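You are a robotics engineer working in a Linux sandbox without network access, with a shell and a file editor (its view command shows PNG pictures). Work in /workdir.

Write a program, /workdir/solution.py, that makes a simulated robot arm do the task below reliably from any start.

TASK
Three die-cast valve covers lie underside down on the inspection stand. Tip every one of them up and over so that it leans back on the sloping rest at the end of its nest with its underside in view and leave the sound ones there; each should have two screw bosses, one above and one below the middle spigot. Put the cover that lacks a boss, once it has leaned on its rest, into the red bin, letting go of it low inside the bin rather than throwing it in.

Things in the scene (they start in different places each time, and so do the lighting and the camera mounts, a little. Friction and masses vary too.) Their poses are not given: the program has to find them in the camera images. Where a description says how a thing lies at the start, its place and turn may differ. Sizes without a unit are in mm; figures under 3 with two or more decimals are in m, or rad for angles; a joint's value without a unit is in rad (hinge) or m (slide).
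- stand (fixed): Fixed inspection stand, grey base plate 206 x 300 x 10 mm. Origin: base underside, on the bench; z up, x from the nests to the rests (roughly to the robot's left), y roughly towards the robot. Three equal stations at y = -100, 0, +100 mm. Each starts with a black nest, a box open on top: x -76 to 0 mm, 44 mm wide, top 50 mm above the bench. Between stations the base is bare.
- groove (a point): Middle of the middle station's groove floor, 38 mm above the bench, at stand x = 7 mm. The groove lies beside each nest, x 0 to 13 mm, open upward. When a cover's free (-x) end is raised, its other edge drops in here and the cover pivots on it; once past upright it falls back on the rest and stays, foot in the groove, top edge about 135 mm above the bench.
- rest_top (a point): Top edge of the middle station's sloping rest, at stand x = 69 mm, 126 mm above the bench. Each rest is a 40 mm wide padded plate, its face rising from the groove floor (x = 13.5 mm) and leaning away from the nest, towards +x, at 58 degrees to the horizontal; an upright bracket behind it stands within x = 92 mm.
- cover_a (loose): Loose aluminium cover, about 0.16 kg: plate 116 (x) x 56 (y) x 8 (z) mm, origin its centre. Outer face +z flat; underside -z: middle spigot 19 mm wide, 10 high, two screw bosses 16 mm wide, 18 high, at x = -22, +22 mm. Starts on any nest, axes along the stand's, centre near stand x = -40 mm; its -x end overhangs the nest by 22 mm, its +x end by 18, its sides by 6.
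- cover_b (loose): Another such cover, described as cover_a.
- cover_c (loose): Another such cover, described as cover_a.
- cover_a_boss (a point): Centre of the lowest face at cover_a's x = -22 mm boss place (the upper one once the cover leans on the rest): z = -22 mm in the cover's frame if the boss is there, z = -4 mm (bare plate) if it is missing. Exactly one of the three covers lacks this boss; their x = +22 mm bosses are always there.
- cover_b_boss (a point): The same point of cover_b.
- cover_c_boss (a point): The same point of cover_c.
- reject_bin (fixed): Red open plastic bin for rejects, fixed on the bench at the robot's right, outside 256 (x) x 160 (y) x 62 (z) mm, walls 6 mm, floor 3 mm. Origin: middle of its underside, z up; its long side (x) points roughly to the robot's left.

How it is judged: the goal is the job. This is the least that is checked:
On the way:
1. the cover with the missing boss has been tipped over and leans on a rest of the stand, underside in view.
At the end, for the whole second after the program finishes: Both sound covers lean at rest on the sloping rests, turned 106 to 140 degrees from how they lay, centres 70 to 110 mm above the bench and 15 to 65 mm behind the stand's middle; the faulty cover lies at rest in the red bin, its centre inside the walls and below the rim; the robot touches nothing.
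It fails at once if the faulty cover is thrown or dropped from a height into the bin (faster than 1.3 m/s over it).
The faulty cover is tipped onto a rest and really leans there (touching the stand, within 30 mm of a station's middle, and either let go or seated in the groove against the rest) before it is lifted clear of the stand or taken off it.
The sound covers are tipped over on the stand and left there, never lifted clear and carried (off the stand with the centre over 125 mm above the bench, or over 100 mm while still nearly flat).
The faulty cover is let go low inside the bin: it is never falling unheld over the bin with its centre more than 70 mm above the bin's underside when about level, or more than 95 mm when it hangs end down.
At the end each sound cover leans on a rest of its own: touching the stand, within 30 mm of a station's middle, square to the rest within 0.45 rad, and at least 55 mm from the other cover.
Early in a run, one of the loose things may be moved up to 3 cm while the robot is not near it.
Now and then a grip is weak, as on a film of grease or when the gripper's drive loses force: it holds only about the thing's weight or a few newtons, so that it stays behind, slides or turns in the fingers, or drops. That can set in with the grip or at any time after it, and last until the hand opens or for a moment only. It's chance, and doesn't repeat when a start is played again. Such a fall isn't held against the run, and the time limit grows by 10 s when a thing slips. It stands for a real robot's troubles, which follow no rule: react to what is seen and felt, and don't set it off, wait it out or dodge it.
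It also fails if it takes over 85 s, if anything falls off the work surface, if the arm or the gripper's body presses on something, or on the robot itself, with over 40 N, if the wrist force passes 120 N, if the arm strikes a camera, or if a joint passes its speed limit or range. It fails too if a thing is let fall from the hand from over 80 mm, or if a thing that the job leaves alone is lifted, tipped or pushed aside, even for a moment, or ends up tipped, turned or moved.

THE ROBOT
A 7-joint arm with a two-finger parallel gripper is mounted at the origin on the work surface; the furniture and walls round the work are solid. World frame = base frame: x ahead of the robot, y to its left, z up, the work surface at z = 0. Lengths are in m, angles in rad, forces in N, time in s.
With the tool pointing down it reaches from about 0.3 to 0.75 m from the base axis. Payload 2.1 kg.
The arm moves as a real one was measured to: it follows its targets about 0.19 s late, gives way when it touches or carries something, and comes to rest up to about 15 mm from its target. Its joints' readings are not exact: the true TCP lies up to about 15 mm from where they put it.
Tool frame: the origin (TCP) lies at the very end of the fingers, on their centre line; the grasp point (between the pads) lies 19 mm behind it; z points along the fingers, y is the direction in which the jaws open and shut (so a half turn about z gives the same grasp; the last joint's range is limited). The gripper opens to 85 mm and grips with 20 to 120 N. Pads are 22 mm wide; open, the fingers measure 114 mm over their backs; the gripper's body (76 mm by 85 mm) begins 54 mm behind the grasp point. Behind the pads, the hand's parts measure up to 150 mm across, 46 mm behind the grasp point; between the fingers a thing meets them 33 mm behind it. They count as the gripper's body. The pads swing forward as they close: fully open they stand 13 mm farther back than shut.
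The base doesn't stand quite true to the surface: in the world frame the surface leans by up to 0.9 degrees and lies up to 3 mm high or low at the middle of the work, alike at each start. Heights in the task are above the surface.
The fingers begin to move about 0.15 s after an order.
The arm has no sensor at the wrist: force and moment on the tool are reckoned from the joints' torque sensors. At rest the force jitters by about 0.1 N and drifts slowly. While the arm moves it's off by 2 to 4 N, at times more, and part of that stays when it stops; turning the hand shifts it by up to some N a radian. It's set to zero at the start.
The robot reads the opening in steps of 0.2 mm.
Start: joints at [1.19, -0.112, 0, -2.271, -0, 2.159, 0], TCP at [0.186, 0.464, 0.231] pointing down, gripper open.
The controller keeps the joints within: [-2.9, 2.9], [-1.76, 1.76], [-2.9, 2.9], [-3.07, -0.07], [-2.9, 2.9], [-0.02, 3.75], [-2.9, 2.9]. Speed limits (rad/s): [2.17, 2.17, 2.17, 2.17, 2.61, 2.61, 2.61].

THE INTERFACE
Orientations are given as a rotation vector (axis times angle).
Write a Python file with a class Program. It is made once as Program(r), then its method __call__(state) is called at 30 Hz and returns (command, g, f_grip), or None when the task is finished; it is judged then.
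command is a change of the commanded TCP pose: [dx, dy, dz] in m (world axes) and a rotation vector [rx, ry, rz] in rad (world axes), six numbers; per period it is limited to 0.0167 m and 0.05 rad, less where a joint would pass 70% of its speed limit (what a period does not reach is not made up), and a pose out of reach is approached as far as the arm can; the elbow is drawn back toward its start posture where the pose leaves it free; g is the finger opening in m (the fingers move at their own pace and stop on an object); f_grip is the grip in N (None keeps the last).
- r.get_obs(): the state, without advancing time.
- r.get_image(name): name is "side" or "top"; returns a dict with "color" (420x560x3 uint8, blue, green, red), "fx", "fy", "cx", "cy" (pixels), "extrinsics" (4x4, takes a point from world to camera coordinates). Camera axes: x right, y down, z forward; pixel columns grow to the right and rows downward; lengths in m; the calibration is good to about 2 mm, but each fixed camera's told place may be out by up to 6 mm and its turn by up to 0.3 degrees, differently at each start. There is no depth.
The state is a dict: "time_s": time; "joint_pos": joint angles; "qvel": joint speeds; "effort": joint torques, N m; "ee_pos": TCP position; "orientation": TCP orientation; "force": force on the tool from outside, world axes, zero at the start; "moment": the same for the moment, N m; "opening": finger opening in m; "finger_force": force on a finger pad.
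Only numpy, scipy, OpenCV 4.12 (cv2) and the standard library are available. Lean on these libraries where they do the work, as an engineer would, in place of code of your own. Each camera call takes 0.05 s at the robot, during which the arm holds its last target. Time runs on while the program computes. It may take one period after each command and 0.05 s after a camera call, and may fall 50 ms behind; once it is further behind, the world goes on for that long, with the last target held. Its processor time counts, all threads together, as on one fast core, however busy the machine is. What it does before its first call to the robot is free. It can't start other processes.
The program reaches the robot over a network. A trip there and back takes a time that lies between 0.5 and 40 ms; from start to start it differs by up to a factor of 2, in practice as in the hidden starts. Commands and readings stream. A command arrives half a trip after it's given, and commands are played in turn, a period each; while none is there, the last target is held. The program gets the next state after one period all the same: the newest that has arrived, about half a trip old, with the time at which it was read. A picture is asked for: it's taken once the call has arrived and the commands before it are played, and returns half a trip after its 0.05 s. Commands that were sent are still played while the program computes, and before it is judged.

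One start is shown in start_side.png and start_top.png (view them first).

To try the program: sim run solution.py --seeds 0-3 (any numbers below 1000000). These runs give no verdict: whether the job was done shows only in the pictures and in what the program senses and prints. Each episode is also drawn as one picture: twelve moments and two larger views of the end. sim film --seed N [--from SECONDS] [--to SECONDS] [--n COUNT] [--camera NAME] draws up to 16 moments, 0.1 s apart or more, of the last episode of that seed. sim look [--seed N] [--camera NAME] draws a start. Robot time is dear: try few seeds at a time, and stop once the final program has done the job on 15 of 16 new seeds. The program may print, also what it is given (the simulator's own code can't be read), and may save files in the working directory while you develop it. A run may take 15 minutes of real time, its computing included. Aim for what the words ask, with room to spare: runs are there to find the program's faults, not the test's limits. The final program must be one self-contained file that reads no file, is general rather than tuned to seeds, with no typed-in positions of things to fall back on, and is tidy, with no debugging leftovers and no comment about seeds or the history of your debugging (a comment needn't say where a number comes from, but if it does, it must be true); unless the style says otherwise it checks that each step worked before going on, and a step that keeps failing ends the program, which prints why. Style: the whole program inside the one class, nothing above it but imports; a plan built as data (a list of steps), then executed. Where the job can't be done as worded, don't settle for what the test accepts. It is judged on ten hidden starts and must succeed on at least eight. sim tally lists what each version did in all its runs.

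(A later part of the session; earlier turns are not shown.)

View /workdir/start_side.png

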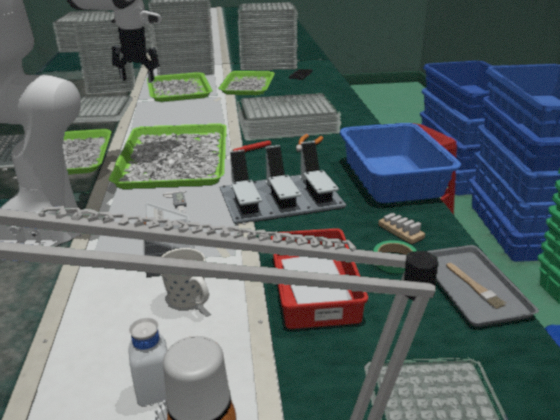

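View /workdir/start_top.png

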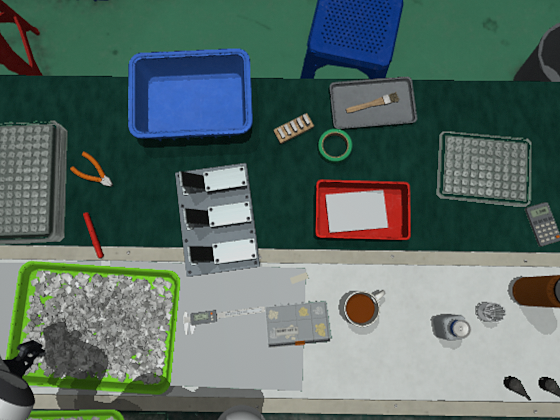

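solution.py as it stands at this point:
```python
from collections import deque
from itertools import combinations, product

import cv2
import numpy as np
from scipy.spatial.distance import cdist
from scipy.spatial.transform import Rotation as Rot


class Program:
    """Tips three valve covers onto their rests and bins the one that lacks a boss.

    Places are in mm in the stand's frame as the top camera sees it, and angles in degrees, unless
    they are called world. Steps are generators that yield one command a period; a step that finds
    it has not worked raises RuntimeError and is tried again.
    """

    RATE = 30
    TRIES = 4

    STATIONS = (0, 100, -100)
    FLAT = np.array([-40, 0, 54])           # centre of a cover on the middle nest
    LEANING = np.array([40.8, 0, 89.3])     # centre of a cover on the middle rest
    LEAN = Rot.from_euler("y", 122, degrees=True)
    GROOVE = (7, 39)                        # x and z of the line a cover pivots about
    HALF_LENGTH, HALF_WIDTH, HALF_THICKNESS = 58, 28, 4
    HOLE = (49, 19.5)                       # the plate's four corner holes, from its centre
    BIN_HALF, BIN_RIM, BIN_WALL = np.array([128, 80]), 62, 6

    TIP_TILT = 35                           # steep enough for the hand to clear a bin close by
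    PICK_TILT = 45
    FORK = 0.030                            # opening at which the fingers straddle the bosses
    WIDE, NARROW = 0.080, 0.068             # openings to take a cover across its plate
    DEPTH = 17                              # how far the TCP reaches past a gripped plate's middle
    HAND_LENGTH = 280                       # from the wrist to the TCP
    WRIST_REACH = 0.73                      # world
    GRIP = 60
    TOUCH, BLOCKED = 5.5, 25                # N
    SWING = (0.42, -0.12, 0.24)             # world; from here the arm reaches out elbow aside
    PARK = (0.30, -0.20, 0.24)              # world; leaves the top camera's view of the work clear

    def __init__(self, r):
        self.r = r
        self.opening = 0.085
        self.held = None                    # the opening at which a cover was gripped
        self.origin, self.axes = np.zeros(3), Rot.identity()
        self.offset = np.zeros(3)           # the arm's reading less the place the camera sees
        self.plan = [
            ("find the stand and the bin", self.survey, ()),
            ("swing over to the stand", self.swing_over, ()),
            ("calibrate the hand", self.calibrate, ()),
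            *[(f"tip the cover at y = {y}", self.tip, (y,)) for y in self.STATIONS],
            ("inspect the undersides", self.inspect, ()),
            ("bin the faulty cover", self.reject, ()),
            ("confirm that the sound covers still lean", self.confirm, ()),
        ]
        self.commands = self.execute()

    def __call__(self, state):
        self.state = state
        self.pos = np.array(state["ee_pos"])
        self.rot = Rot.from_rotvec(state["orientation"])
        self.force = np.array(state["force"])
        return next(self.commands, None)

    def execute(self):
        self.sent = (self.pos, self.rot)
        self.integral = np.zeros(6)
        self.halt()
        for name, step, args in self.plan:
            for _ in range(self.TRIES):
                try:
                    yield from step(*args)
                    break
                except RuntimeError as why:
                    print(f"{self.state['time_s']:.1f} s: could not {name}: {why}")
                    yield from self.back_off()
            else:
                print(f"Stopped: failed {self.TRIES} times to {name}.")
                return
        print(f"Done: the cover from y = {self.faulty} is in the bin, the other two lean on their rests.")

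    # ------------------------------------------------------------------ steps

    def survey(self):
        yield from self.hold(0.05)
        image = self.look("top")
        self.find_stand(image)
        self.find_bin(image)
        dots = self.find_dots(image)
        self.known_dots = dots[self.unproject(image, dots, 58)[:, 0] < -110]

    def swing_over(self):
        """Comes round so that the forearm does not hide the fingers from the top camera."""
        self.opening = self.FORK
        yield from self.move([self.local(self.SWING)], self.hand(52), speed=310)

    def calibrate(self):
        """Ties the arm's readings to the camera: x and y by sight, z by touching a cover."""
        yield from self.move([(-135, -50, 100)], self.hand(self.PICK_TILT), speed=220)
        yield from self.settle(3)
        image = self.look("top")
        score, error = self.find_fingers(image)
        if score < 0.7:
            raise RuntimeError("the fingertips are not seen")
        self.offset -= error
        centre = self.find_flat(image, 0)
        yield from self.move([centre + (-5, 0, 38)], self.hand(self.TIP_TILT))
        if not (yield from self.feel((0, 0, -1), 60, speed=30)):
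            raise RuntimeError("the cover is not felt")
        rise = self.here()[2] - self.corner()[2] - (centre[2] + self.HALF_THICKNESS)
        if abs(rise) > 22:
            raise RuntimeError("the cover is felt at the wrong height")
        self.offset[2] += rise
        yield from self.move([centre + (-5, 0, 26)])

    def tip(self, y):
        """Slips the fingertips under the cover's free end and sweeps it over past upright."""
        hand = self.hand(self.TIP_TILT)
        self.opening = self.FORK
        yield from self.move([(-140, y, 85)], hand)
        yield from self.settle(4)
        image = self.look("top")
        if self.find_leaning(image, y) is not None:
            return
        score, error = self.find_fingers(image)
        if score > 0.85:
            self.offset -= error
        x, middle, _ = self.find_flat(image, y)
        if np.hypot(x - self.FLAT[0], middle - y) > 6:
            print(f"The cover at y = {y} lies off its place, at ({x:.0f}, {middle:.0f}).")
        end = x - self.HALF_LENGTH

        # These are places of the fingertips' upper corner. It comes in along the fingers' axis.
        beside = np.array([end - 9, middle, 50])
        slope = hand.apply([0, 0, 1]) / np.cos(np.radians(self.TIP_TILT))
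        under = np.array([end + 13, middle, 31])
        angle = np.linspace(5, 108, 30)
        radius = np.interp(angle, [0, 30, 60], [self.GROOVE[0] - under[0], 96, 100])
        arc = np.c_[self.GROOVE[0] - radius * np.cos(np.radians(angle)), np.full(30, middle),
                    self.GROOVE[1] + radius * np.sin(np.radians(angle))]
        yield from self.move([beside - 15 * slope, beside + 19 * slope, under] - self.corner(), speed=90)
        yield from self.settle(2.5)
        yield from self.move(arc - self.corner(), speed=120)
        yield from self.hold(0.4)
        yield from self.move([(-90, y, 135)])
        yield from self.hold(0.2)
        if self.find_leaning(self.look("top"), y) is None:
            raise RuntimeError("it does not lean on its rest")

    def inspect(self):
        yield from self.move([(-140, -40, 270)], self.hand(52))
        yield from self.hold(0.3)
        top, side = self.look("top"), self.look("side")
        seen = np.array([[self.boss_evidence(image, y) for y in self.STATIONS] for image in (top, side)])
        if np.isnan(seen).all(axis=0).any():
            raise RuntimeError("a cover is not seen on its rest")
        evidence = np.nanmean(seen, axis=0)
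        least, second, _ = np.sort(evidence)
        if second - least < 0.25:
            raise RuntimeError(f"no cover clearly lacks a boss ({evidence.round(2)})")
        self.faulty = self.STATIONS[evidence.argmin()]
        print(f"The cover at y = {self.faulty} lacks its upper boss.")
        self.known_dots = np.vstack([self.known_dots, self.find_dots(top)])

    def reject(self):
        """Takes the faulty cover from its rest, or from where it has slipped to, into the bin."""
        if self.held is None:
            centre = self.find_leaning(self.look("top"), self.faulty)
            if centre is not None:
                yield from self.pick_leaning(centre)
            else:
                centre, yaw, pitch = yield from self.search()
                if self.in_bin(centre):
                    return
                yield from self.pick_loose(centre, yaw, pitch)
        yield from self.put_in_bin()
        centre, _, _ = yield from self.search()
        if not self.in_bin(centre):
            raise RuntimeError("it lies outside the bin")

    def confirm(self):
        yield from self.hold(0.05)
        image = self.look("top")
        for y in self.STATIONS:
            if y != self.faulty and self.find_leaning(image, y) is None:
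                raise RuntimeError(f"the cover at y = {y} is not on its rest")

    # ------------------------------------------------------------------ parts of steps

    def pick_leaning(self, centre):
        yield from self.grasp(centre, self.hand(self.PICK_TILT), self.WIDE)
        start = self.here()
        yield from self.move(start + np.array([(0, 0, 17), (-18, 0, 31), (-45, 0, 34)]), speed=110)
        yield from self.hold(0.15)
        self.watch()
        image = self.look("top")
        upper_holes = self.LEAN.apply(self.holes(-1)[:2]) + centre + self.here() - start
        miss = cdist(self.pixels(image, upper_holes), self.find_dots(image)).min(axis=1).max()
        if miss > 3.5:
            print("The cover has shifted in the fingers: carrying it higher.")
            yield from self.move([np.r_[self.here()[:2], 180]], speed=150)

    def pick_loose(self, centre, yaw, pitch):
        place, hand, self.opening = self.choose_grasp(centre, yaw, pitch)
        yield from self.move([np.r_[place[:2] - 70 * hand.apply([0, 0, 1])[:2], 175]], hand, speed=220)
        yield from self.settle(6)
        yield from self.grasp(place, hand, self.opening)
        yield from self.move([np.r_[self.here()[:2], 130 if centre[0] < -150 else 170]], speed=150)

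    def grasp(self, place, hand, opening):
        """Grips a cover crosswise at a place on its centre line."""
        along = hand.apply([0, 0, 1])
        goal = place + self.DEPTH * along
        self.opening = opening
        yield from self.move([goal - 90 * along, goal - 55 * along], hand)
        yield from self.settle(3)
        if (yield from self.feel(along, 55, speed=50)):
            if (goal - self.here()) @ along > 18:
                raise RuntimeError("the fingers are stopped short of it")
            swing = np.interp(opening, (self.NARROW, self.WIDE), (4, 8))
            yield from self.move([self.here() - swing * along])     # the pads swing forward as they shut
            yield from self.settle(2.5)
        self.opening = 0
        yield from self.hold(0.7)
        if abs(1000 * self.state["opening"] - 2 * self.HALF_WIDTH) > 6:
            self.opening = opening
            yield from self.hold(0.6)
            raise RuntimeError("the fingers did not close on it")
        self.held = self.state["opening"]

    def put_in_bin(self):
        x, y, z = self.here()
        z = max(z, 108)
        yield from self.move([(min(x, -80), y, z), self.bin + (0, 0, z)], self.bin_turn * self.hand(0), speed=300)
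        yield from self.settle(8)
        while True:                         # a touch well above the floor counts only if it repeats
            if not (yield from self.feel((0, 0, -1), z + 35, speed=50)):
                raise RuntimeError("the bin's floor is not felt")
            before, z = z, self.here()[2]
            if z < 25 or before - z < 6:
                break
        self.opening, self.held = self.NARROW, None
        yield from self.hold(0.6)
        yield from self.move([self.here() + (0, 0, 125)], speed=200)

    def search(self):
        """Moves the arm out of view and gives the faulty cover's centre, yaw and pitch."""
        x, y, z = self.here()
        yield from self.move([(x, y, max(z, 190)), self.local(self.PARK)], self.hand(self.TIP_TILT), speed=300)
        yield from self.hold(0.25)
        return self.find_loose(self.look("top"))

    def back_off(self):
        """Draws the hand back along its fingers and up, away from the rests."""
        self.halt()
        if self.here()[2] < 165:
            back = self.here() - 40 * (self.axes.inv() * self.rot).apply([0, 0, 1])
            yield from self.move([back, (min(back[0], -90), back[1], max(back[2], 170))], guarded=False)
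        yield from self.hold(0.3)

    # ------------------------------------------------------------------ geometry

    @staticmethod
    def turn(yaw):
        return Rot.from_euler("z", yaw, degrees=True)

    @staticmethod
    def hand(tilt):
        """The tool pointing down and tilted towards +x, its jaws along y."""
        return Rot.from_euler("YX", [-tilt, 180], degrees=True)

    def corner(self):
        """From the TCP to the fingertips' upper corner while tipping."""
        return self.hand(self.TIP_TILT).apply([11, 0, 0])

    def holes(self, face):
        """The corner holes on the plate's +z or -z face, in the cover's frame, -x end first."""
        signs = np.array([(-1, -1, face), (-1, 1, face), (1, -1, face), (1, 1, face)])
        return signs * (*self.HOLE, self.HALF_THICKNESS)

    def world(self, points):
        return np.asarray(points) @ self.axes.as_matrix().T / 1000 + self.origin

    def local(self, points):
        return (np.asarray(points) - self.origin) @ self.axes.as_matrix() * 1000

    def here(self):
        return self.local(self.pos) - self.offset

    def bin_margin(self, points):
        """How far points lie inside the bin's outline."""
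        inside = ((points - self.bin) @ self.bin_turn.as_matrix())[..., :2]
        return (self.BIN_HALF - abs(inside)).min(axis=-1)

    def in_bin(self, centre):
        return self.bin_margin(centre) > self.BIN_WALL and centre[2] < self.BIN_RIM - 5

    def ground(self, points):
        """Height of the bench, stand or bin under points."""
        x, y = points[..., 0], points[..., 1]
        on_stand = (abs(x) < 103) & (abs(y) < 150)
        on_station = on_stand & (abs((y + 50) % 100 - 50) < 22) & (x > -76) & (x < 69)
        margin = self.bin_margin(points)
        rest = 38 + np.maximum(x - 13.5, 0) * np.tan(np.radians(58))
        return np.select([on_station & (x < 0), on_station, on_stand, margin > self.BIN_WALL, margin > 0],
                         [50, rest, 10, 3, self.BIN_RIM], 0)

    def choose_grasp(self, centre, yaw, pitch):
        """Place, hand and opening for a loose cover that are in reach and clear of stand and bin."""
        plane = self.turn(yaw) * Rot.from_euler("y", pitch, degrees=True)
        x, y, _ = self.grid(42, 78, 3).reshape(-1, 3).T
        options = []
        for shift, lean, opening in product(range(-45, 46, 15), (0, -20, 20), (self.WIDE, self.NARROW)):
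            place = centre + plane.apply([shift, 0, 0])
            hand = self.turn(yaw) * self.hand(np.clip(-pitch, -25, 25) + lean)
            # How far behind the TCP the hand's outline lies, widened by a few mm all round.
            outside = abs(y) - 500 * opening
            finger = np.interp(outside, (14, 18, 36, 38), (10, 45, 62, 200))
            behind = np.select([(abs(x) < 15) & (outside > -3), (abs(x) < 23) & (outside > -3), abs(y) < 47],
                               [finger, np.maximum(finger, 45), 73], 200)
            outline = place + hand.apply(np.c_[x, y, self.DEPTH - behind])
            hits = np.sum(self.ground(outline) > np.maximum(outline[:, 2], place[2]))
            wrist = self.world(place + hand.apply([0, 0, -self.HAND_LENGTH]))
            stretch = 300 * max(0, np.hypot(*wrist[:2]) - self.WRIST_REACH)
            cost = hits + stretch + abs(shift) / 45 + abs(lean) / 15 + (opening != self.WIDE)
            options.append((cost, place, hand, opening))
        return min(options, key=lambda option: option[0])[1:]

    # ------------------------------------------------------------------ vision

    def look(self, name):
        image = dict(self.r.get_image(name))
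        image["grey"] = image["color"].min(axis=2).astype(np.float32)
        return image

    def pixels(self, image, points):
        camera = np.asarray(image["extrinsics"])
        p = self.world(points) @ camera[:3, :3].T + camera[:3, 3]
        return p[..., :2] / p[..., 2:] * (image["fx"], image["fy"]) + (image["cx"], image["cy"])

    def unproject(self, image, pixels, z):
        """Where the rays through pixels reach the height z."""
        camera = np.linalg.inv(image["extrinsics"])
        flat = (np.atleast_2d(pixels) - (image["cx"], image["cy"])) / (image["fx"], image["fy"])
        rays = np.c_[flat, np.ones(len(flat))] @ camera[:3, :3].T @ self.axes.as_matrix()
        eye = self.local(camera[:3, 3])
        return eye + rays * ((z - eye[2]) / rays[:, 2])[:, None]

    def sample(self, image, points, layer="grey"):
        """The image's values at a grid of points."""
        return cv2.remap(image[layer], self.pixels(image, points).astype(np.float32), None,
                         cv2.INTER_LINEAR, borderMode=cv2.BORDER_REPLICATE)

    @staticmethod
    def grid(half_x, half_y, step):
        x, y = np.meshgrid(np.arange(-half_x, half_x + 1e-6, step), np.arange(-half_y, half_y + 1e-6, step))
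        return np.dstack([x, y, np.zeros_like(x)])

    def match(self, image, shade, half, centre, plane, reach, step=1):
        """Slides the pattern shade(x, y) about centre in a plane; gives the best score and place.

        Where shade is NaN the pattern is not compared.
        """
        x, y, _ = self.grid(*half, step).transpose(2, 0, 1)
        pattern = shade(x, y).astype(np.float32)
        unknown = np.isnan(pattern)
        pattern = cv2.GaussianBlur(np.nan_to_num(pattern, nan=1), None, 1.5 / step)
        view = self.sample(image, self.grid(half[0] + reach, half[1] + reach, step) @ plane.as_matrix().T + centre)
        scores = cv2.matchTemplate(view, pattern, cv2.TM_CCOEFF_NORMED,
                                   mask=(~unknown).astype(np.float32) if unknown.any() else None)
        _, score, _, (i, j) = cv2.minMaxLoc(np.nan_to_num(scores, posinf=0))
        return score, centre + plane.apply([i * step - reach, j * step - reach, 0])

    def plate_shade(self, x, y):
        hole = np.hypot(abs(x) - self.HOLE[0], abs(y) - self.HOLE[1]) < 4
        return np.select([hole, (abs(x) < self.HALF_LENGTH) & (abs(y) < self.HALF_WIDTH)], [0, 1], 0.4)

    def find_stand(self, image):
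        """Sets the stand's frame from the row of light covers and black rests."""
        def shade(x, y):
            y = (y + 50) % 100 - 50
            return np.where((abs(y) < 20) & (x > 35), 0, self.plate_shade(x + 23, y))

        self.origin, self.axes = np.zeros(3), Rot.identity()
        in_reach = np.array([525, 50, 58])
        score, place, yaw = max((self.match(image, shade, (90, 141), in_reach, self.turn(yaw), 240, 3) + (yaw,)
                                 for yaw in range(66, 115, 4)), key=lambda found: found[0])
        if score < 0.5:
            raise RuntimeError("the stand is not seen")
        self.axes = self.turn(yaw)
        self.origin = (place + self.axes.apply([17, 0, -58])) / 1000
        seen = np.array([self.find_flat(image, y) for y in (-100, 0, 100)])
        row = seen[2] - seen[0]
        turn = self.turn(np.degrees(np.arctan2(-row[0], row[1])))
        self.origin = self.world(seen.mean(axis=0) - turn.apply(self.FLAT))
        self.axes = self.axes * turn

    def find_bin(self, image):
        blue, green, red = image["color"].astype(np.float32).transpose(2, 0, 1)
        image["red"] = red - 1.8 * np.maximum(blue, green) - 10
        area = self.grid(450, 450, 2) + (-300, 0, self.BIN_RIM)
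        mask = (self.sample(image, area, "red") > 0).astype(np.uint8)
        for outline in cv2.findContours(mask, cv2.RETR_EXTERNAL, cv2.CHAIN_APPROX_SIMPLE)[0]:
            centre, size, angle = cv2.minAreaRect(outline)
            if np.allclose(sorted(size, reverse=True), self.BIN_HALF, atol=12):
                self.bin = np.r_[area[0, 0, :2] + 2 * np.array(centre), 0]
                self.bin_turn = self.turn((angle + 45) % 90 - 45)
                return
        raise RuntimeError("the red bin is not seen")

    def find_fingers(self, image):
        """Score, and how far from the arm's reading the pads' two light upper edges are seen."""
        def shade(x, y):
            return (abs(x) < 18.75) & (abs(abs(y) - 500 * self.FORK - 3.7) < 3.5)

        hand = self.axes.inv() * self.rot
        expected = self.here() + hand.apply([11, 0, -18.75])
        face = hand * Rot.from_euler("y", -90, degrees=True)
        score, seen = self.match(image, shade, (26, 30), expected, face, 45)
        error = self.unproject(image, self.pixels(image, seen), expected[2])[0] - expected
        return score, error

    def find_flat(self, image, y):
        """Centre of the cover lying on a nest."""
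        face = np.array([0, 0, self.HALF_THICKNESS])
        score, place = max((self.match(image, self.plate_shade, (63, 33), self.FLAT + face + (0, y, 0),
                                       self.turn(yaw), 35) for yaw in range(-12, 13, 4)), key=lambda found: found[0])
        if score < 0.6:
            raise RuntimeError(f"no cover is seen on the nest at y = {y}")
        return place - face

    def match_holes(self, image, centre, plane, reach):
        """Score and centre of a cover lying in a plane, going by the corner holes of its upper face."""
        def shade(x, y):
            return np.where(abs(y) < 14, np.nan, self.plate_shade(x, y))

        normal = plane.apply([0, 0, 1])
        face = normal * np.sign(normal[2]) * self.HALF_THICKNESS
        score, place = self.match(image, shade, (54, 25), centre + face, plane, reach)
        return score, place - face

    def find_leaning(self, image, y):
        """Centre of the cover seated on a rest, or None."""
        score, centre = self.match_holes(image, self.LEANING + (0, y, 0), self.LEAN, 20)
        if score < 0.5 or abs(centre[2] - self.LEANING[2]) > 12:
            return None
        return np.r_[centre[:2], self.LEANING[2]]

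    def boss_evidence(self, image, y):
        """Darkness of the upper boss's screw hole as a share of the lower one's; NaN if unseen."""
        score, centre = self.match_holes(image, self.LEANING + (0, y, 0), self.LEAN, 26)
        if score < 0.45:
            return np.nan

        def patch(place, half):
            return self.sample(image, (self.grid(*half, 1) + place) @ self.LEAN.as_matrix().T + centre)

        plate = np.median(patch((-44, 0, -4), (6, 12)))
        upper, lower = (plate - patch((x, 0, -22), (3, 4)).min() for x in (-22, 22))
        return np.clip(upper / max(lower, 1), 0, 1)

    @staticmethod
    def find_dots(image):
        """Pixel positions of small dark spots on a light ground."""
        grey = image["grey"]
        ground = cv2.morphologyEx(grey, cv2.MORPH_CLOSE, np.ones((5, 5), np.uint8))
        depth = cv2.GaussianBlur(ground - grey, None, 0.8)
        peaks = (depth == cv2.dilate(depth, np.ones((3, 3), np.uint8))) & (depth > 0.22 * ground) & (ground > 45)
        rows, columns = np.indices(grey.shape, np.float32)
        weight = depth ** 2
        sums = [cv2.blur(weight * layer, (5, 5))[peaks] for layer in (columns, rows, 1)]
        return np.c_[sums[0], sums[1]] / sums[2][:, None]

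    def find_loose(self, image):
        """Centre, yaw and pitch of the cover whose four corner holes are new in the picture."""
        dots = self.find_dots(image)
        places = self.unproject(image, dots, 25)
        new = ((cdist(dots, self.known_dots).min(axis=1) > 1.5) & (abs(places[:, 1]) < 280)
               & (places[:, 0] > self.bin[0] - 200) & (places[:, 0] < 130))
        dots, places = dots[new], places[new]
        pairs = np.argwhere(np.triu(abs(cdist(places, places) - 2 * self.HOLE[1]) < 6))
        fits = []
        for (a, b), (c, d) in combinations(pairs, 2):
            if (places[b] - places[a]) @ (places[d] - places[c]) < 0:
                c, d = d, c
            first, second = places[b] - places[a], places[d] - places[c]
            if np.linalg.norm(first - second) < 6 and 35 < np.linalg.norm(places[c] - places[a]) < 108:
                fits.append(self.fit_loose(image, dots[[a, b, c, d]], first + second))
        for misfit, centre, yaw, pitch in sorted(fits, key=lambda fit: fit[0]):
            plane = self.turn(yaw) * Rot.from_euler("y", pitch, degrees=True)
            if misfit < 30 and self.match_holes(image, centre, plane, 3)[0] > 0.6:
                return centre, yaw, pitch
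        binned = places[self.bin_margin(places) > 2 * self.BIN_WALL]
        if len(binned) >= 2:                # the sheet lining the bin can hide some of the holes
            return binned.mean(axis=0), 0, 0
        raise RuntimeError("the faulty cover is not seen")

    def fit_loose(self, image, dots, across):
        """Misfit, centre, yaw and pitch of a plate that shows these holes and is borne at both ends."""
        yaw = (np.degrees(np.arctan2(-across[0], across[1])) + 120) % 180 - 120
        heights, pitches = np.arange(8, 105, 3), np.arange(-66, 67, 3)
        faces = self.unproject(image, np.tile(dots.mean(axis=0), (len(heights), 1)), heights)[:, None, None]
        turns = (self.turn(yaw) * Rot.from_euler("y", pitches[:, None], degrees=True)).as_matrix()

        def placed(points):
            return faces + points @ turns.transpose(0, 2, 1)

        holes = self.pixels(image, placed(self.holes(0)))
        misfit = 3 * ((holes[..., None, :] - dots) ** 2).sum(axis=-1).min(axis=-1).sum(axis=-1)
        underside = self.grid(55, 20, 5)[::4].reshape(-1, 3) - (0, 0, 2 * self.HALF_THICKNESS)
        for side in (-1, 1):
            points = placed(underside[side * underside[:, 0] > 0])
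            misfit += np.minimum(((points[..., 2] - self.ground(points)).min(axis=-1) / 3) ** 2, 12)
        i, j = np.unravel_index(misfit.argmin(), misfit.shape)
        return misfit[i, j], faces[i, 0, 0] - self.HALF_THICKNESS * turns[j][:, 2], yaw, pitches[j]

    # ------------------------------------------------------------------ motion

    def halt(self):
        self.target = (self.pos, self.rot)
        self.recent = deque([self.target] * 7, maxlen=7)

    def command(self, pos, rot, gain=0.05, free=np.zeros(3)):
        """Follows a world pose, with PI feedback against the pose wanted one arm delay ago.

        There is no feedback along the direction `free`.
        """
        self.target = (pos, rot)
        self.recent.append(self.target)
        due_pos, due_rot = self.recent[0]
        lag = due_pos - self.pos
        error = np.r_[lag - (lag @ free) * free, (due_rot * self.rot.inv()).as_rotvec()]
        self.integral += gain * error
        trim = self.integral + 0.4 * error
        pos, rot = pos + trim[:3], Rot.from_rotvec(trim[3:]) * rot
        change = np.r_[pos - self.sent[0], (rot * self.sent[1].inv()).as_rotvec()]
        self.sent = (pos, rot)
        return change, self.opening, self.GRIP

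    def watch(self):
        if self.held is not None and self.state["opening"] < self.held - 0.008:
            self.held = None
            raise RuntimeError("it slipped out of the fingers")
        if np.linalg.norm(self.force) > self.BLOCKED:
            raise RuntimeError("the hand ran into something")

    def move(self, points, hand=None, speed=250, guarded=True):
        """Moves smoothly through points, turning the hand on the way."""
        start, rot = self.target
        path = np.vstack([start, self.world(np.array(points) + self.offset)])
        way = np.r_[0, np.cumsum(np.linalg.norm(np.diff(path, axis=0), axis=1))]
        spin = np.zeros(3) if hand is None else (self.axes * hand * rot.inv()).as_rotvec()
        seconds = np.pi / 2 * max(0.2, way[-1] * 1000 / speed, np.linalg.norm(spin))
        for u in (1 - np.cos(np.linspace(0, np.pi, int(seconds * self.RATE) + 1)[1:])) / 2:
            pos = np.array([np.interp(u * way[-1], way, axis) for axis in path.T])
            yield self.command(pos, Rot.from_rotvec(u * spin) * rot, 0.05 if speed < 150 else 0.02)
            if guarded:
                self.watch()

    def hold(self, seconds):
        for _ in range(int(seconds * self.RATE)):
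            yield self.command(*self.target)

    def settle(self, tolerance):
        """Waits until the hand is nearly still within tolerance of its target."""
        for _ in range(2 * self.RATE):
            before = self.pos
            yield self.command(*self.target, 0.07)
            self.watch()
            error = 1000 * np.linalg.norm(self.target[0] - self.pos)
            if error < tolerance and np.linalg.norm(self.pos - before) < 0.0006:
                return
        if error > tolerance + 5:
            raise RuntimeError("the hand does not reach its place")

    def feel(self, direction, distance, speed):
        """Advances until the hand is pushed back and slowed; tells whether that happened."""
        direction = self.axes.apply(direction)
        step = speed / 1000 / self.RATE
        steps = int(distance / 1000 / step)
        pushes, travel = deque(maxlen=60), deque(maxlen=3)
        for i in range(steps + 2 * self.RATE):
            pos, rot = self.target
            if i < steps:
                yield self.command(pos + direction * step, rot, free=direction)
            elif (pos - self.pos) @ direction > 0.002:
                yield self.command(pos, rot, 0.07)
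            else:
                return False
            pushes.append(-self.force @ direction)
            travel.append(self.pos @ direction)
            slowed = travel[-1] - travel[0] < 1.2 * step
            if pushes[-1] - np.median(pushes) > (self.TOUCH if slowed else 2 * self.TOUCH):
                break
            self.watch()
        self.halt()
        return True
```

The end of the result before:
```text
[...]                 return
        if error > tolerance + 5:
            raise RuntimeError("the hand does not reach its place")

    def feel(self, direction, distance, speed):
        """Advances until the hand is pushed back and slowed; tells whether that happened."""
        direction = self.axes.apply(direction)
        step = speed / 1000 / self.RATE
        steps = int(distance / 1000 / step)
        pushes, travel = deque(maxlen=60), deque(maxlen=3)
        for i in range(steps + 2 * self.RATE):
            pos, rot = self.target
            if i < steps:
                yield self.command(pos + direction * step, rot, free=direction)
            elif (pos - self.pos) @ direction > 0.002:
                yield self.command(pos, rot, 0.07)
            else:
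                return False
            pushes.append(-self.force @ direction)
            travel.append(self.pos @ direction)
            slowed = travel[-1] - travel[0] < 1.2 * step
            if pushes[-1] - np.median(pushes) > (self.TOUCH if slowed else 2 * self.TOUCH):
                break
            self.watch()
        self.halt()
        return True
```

```bash
cd /workdir; python3 - <<'E'
s=open('solution.py').read()
def rep(a,b):
    global s
    assert s.count(a)==1,a
    s=s.replace(a,b)
s=s.replace("self.hand(52)","self.hand(self.VIEW_TILT)")
rep("    PICK_TILT = 45\n","    PICK_TILT = 45\n    VIEW_TILT = 52                          # keeps the wrist well back from the stand\n")
rep("    GRIP = 60\n","    GRIP = 60                               # N\n")
rep('''    Places are in mm in the stand's frame as the top camera sees it, and angles in degrees, unless
    they are called world. Steps are generators that yield one command a period; a step that finds
    it has not worked raises RuntimeError and is tried again.''','''    Places are in mm in the stand's frame as the top camera sees it, and angles in degrees. Finger
    openings and places called world are in m. Steps are generators that yield one command a
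    period; a step that finds it has not worked raises RuntimeError and is tried again.''')
rep("        self.known_dots = dots[self.unproject(image, dots, 58)[:, 0] < -110]","        self.known_dots = dots[self.unproject(image, dots, 58)[:, 0] < -110]    # those off the stand")
open('solution.py','w').write(s)
E
sim run solution.py --seeds 100-107
```

```text
seed 100: ran (45.66 s, 0.32 s of it while the program computed)
  peaks (forces smoothed over 0.04 s; joint_speed as a share of its limit): {'wrist_N': 8.27, 'joint_speed': 0.62}
  printed:
    The cover at y = 100 lacks its upper boss.
    Done: the cover from y = 100 is in the bin, the other two lean on their rests.
seed 101: ran (45.73 s, 0.25 s of it while the program computed)
  peaks (forces smoothed over 0.04 s; joint_speed as a share of its limit): {'wrist_N': 7.26, 'joint_speed': 0.55}
  printed:
    The cover at y = 0 lacks its upper boss.
    Done: the cover from y = 0 is in the bin, the other two lean on their rests.
seed 102: ran (45.81 s, 0.31 s of it while the program computed)
  peaks (forces smoothed over 0.04 s; joint_speed as a share of its limit): {'wrist_N': 11.67, 'joint_speed': 0.57}
  printed:
    The cover at y = -100 lacks its upper boss.
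    Done: the cover from y = -100 is in the bin, the other two lean on their rests.
seed 103: ran (45.78 s, 0.36 s of it while the program computed)
  peaks (forces smoothed over 0.04 s; joint_speed as a share of its limit): {'wrist_N': 10.49, 'joint_speed': 0.54}
  printed:
    The cover at y = 0 lacks its upper boss.
    Done: the cover from y = 0 is in the bin, the other two lean on their rests.
seed 104: ran (45.22 s, 0.28 s of it while the program computed)
  peaks (forces smoothed over 0.04 s; joint_speed as a share of its limit): {'wrist_N': 10.73, 'joint_speed': 0.61}
  printed:
    The cover at y = -100 lacks its upper boss.
    Done: the cover from y = -100 is in the bin, the other two lean on their rests.
seed 105: ran (46.43 s, 0.32 s of it while the program computed)
  peaks (forces smoothed over 0.04 s; joint_speed as a share of its limit): {'wrist_N': 8.96, 'joint_speed': 0.56}
  printed:
    The cover at y = 100 lacks its upper boss.
    Done: the cover from y = 100 is in the bin, the other two lean on their rests.
seed 106: ran (46.36 s, 0.34 s of it while the program computed)
  peaks (forces smoothed over 0.04 s; joint_speed as a share of its limit): {'wrist_N': 13.84, 'joint_speed': 0.57}
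  printed:
    The cover at y = -100 lacks its upper boss.
    Done: the cover from y = -100 is in the bin, the other two lean on their rests.
seed 107: ran (45.84 s, 0.26 s of it while the program computed)
  peaks (forces smoothed over 0.04 s; joint_speed as a share of its limit): {'wrist_N': 7.49, 'joint_speed': 0.52}
  printed:
    The cover at y = 0 lacks its upper boss.
    Done: the cover from y = 0 is in the bin, the other two lean on their rests.
seed 100 drawn, picture: /workdir/pics/film_34_100.png
seed 101 drawn, picture: /workdir/pics/film_34_101.png
seed 102 drawn, picture: /workdir/pics/film_34_102.png
seed 103 drawn, picture: /workdir/pics/film_34_103.png
seed 104 drawn, picture: /workdir/pics/film_34_104.png
seed 105 drawn, picture: /workdir/pics/film_34_105.png
seed 106 drawn, picture: /workdir/pics/film_34_106.png
seed 107 drawn, picture: /workdir/pics/film_34_107.png
8 run
```

```bash
cd /workdir; cat > ends.py <<'E'
import cv2,sys,numpy as np
o=[]
for f in sys.argv[1:]:
    a=cv2.imread(f);t=a[810:990,150:480];s=a[800:950,810:1000]
    c=cv2.hconcat([cv2.resize(t,(550,300),interpolation=cv2.INTER_CUBIC),cv2.resize(s,(380,300),interpolation=cv2.INTER_CUBIC)]);cv2.putText(c,f[-7:-4],(5,20),0,.7,(0,255,255),2);o.append(c)
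if len(o)%2:o.append(o[0]*0)
cv2.imwrite('z.png',cv2.vconcat([cv2.hconcat(o[i:i+2]) for i in range(0,len(o),2)]))
E
python3 ends.py pics/film_34_*.png; sim film --seed 103 --from 10 --to 13.6 --n 12 --camera top
```

View /workdir/z.png

```text
picture: /workdir/pics/part_1_103.png
```

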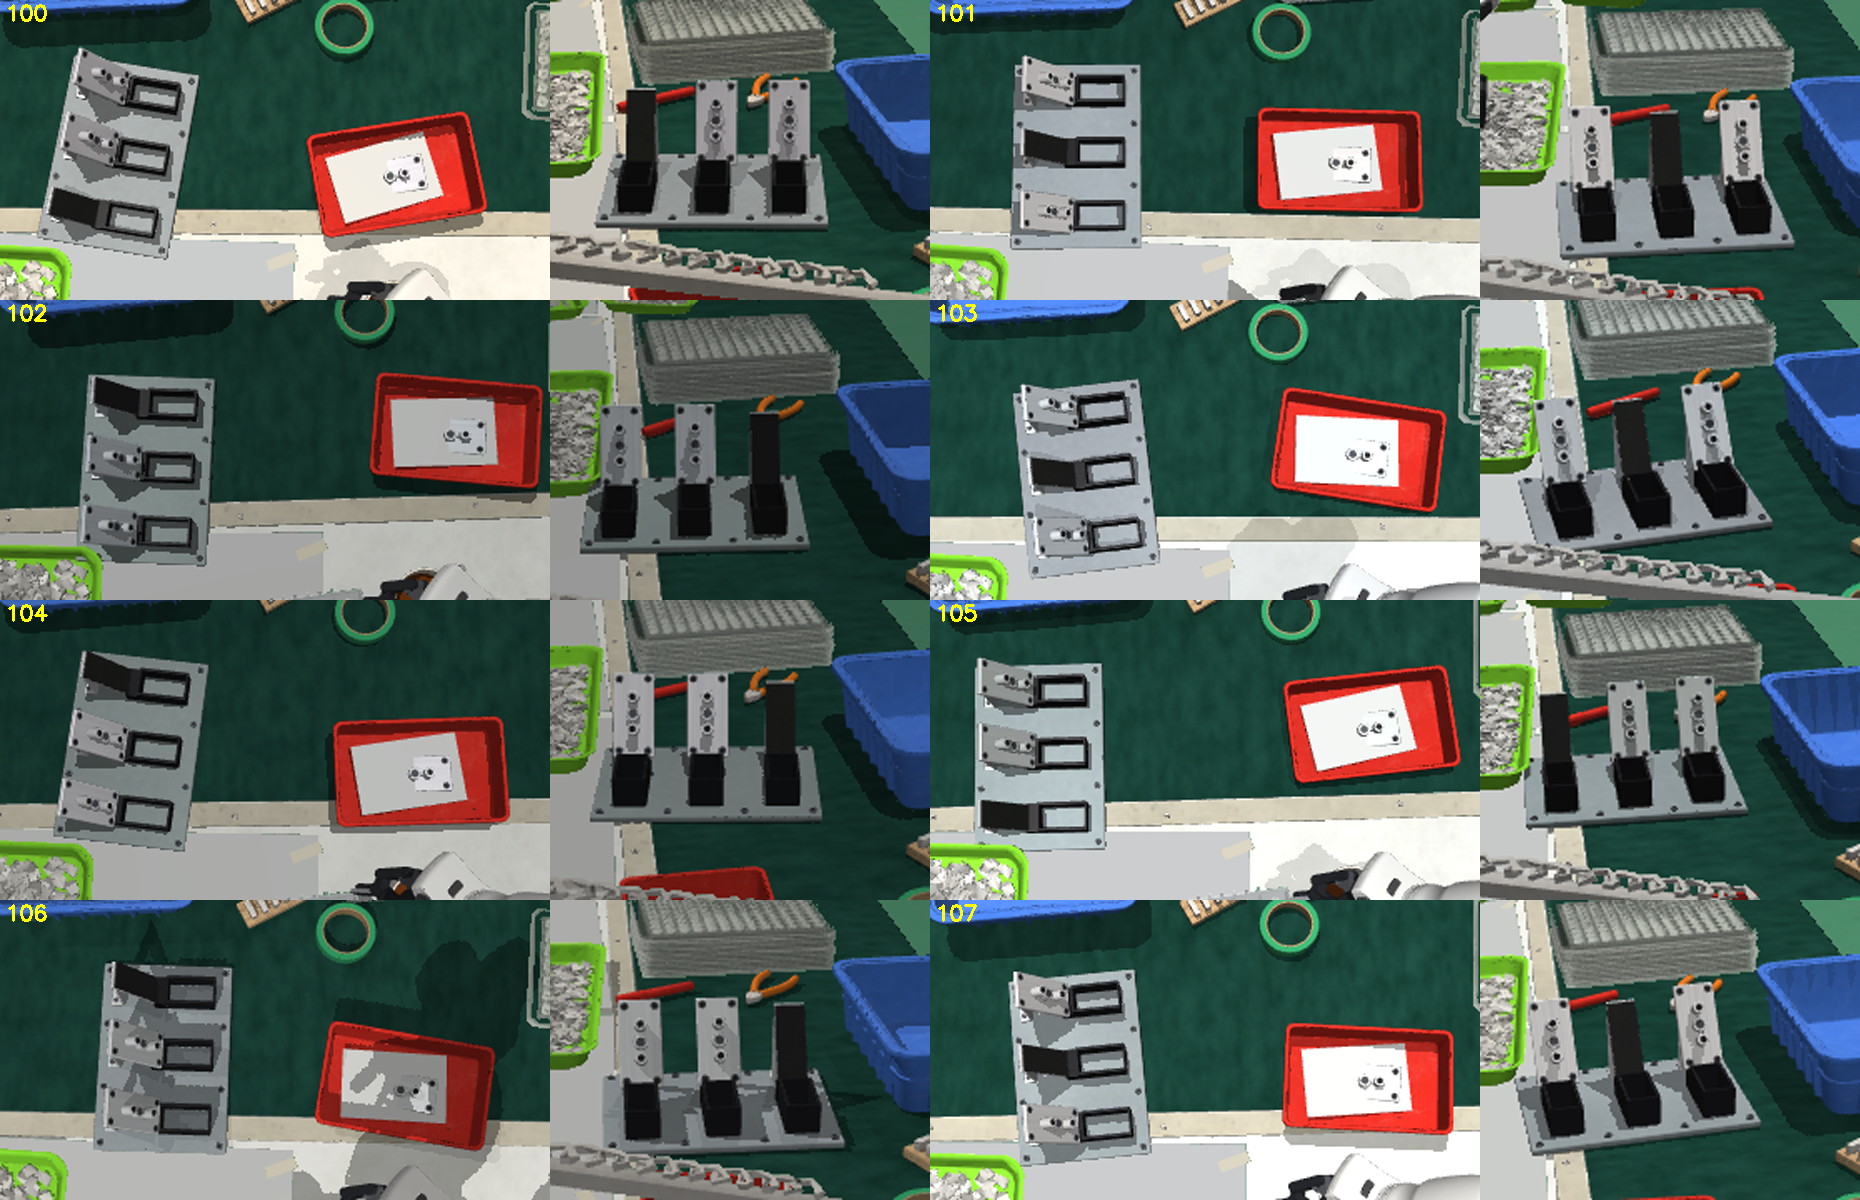

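View /workdir/pics/part_1_103.png

```bash
cd /workdir; sim run solution.py --seeds 108-115 | tee out.txt | grep -v drawn; python3 ends.py $(grep -o '/workdir/pics/film.*png' out.txt)
```

View /workdir/z.png

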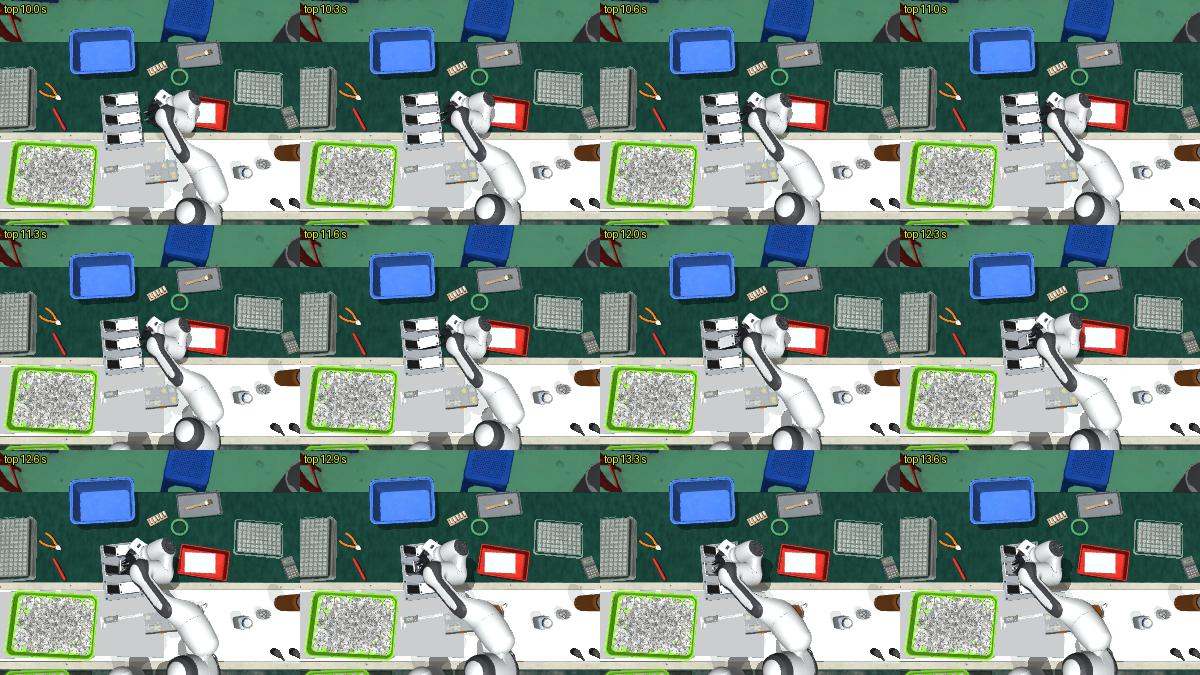

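```text
seed 108: ran (44.97 s, 0.26 s of it while the program computed)
  peaks (forces smoothed over 0.04 s; joint_speed as a share of its limit): {'wrist_N': 11.13, 'joint_speed': 0.64}
  printed:
    The cover at y = 0 lacks its upper boss.
    Done: the cover from y = 0 is in the bin, the other two lean on their rests.
seed 109: ran (45.68 s, 0.48 s of it while the program computed)
  peaks (forces smoothed over 0.04 s; joint_speed as a share of its limit): {'wrist_N': 7.45, 'joint_speed': 0.56}
  printed:
    The cover at y = 0 lacks its upper boss.
    Done: the cover from y = 0 is in the bin, the other two lean on their rests.
seed 110: ran (44.99 s, 0.18 s of it while the program computed)
  peaks (forces smoothed over 0.04 s; joint_speed as a share of its limit): {'wrist_N': 13.05, 'joint_speed': 0.62}
  printed:
    The cover at y = -100 lacks its upper boss.
    Done: the cover from y = -100 is in the bin, the other two lean on their rests.
seed 111: ran (45.29 s, 0.14 s of it while the program computed)
  peaks (forces smoothed over 0.04 s; joint_speed as a share of its limit): {'wrist_N': 11.26, 'joint_speed': 0.56}
  printed:
    The cover at y = 0 lacks its upper boss.
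    Done: the cover from y = 0 is in the bin, the other two lean on their rests.
seed 112: ran (46.33 s, 0.14 s of it while the program computed)
  peaks (forces smoothed over 0.04 s; joint_speed as a share of its limit): {'wrist_N': 13.13, 'joint_speed': 0.61}
  printed:
    The cover at y = -100 lacks its upper boss.
    43.9 s: could not bin the faulty cover: it lies outside the bin
    Done: the cover from y = -100 is in the bin, the other two lean on their rests.
seed 113: ran (45.25 s, 0.3 s of it while the program computed)
  peaks (forces smoothed over 0.04 s; joint_speed as a share of its limit): {'wrist_N': 10.86, 'joint_speed': 0.58}
  printed:
    The cover at y = 100 lacks its upper boss.
    Done: the cover from y = 100 is in the bin, the other two lean on their rests.
seed 114: ran (47.21 s, 0.25 s of it while the program computed)
  peaks (forces smoothed over 0.04 s; joint_speed as a share of its limit): {'wrist_N': 9.66, 'joint_speed': 0.53}
  printed:
    The cover at y = 100 lacks its upper boss.
    Done: the cover from y = 100 is in the bin, the other two lean on their rests.
seed 115: ran (46.32 s, 0.2 s of it while the program computed)
  peaks (forces smoothed over 0.04 s; joint_speed as a share of its limit): {'wrist_N': 11.21, 'joint_speed': 0.55}
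  printed:
    The cover at y = 0 lacks its upper boss.
    Done: the cover from y = 0 is in the bin, the other two lean on their rests.
8 run
```

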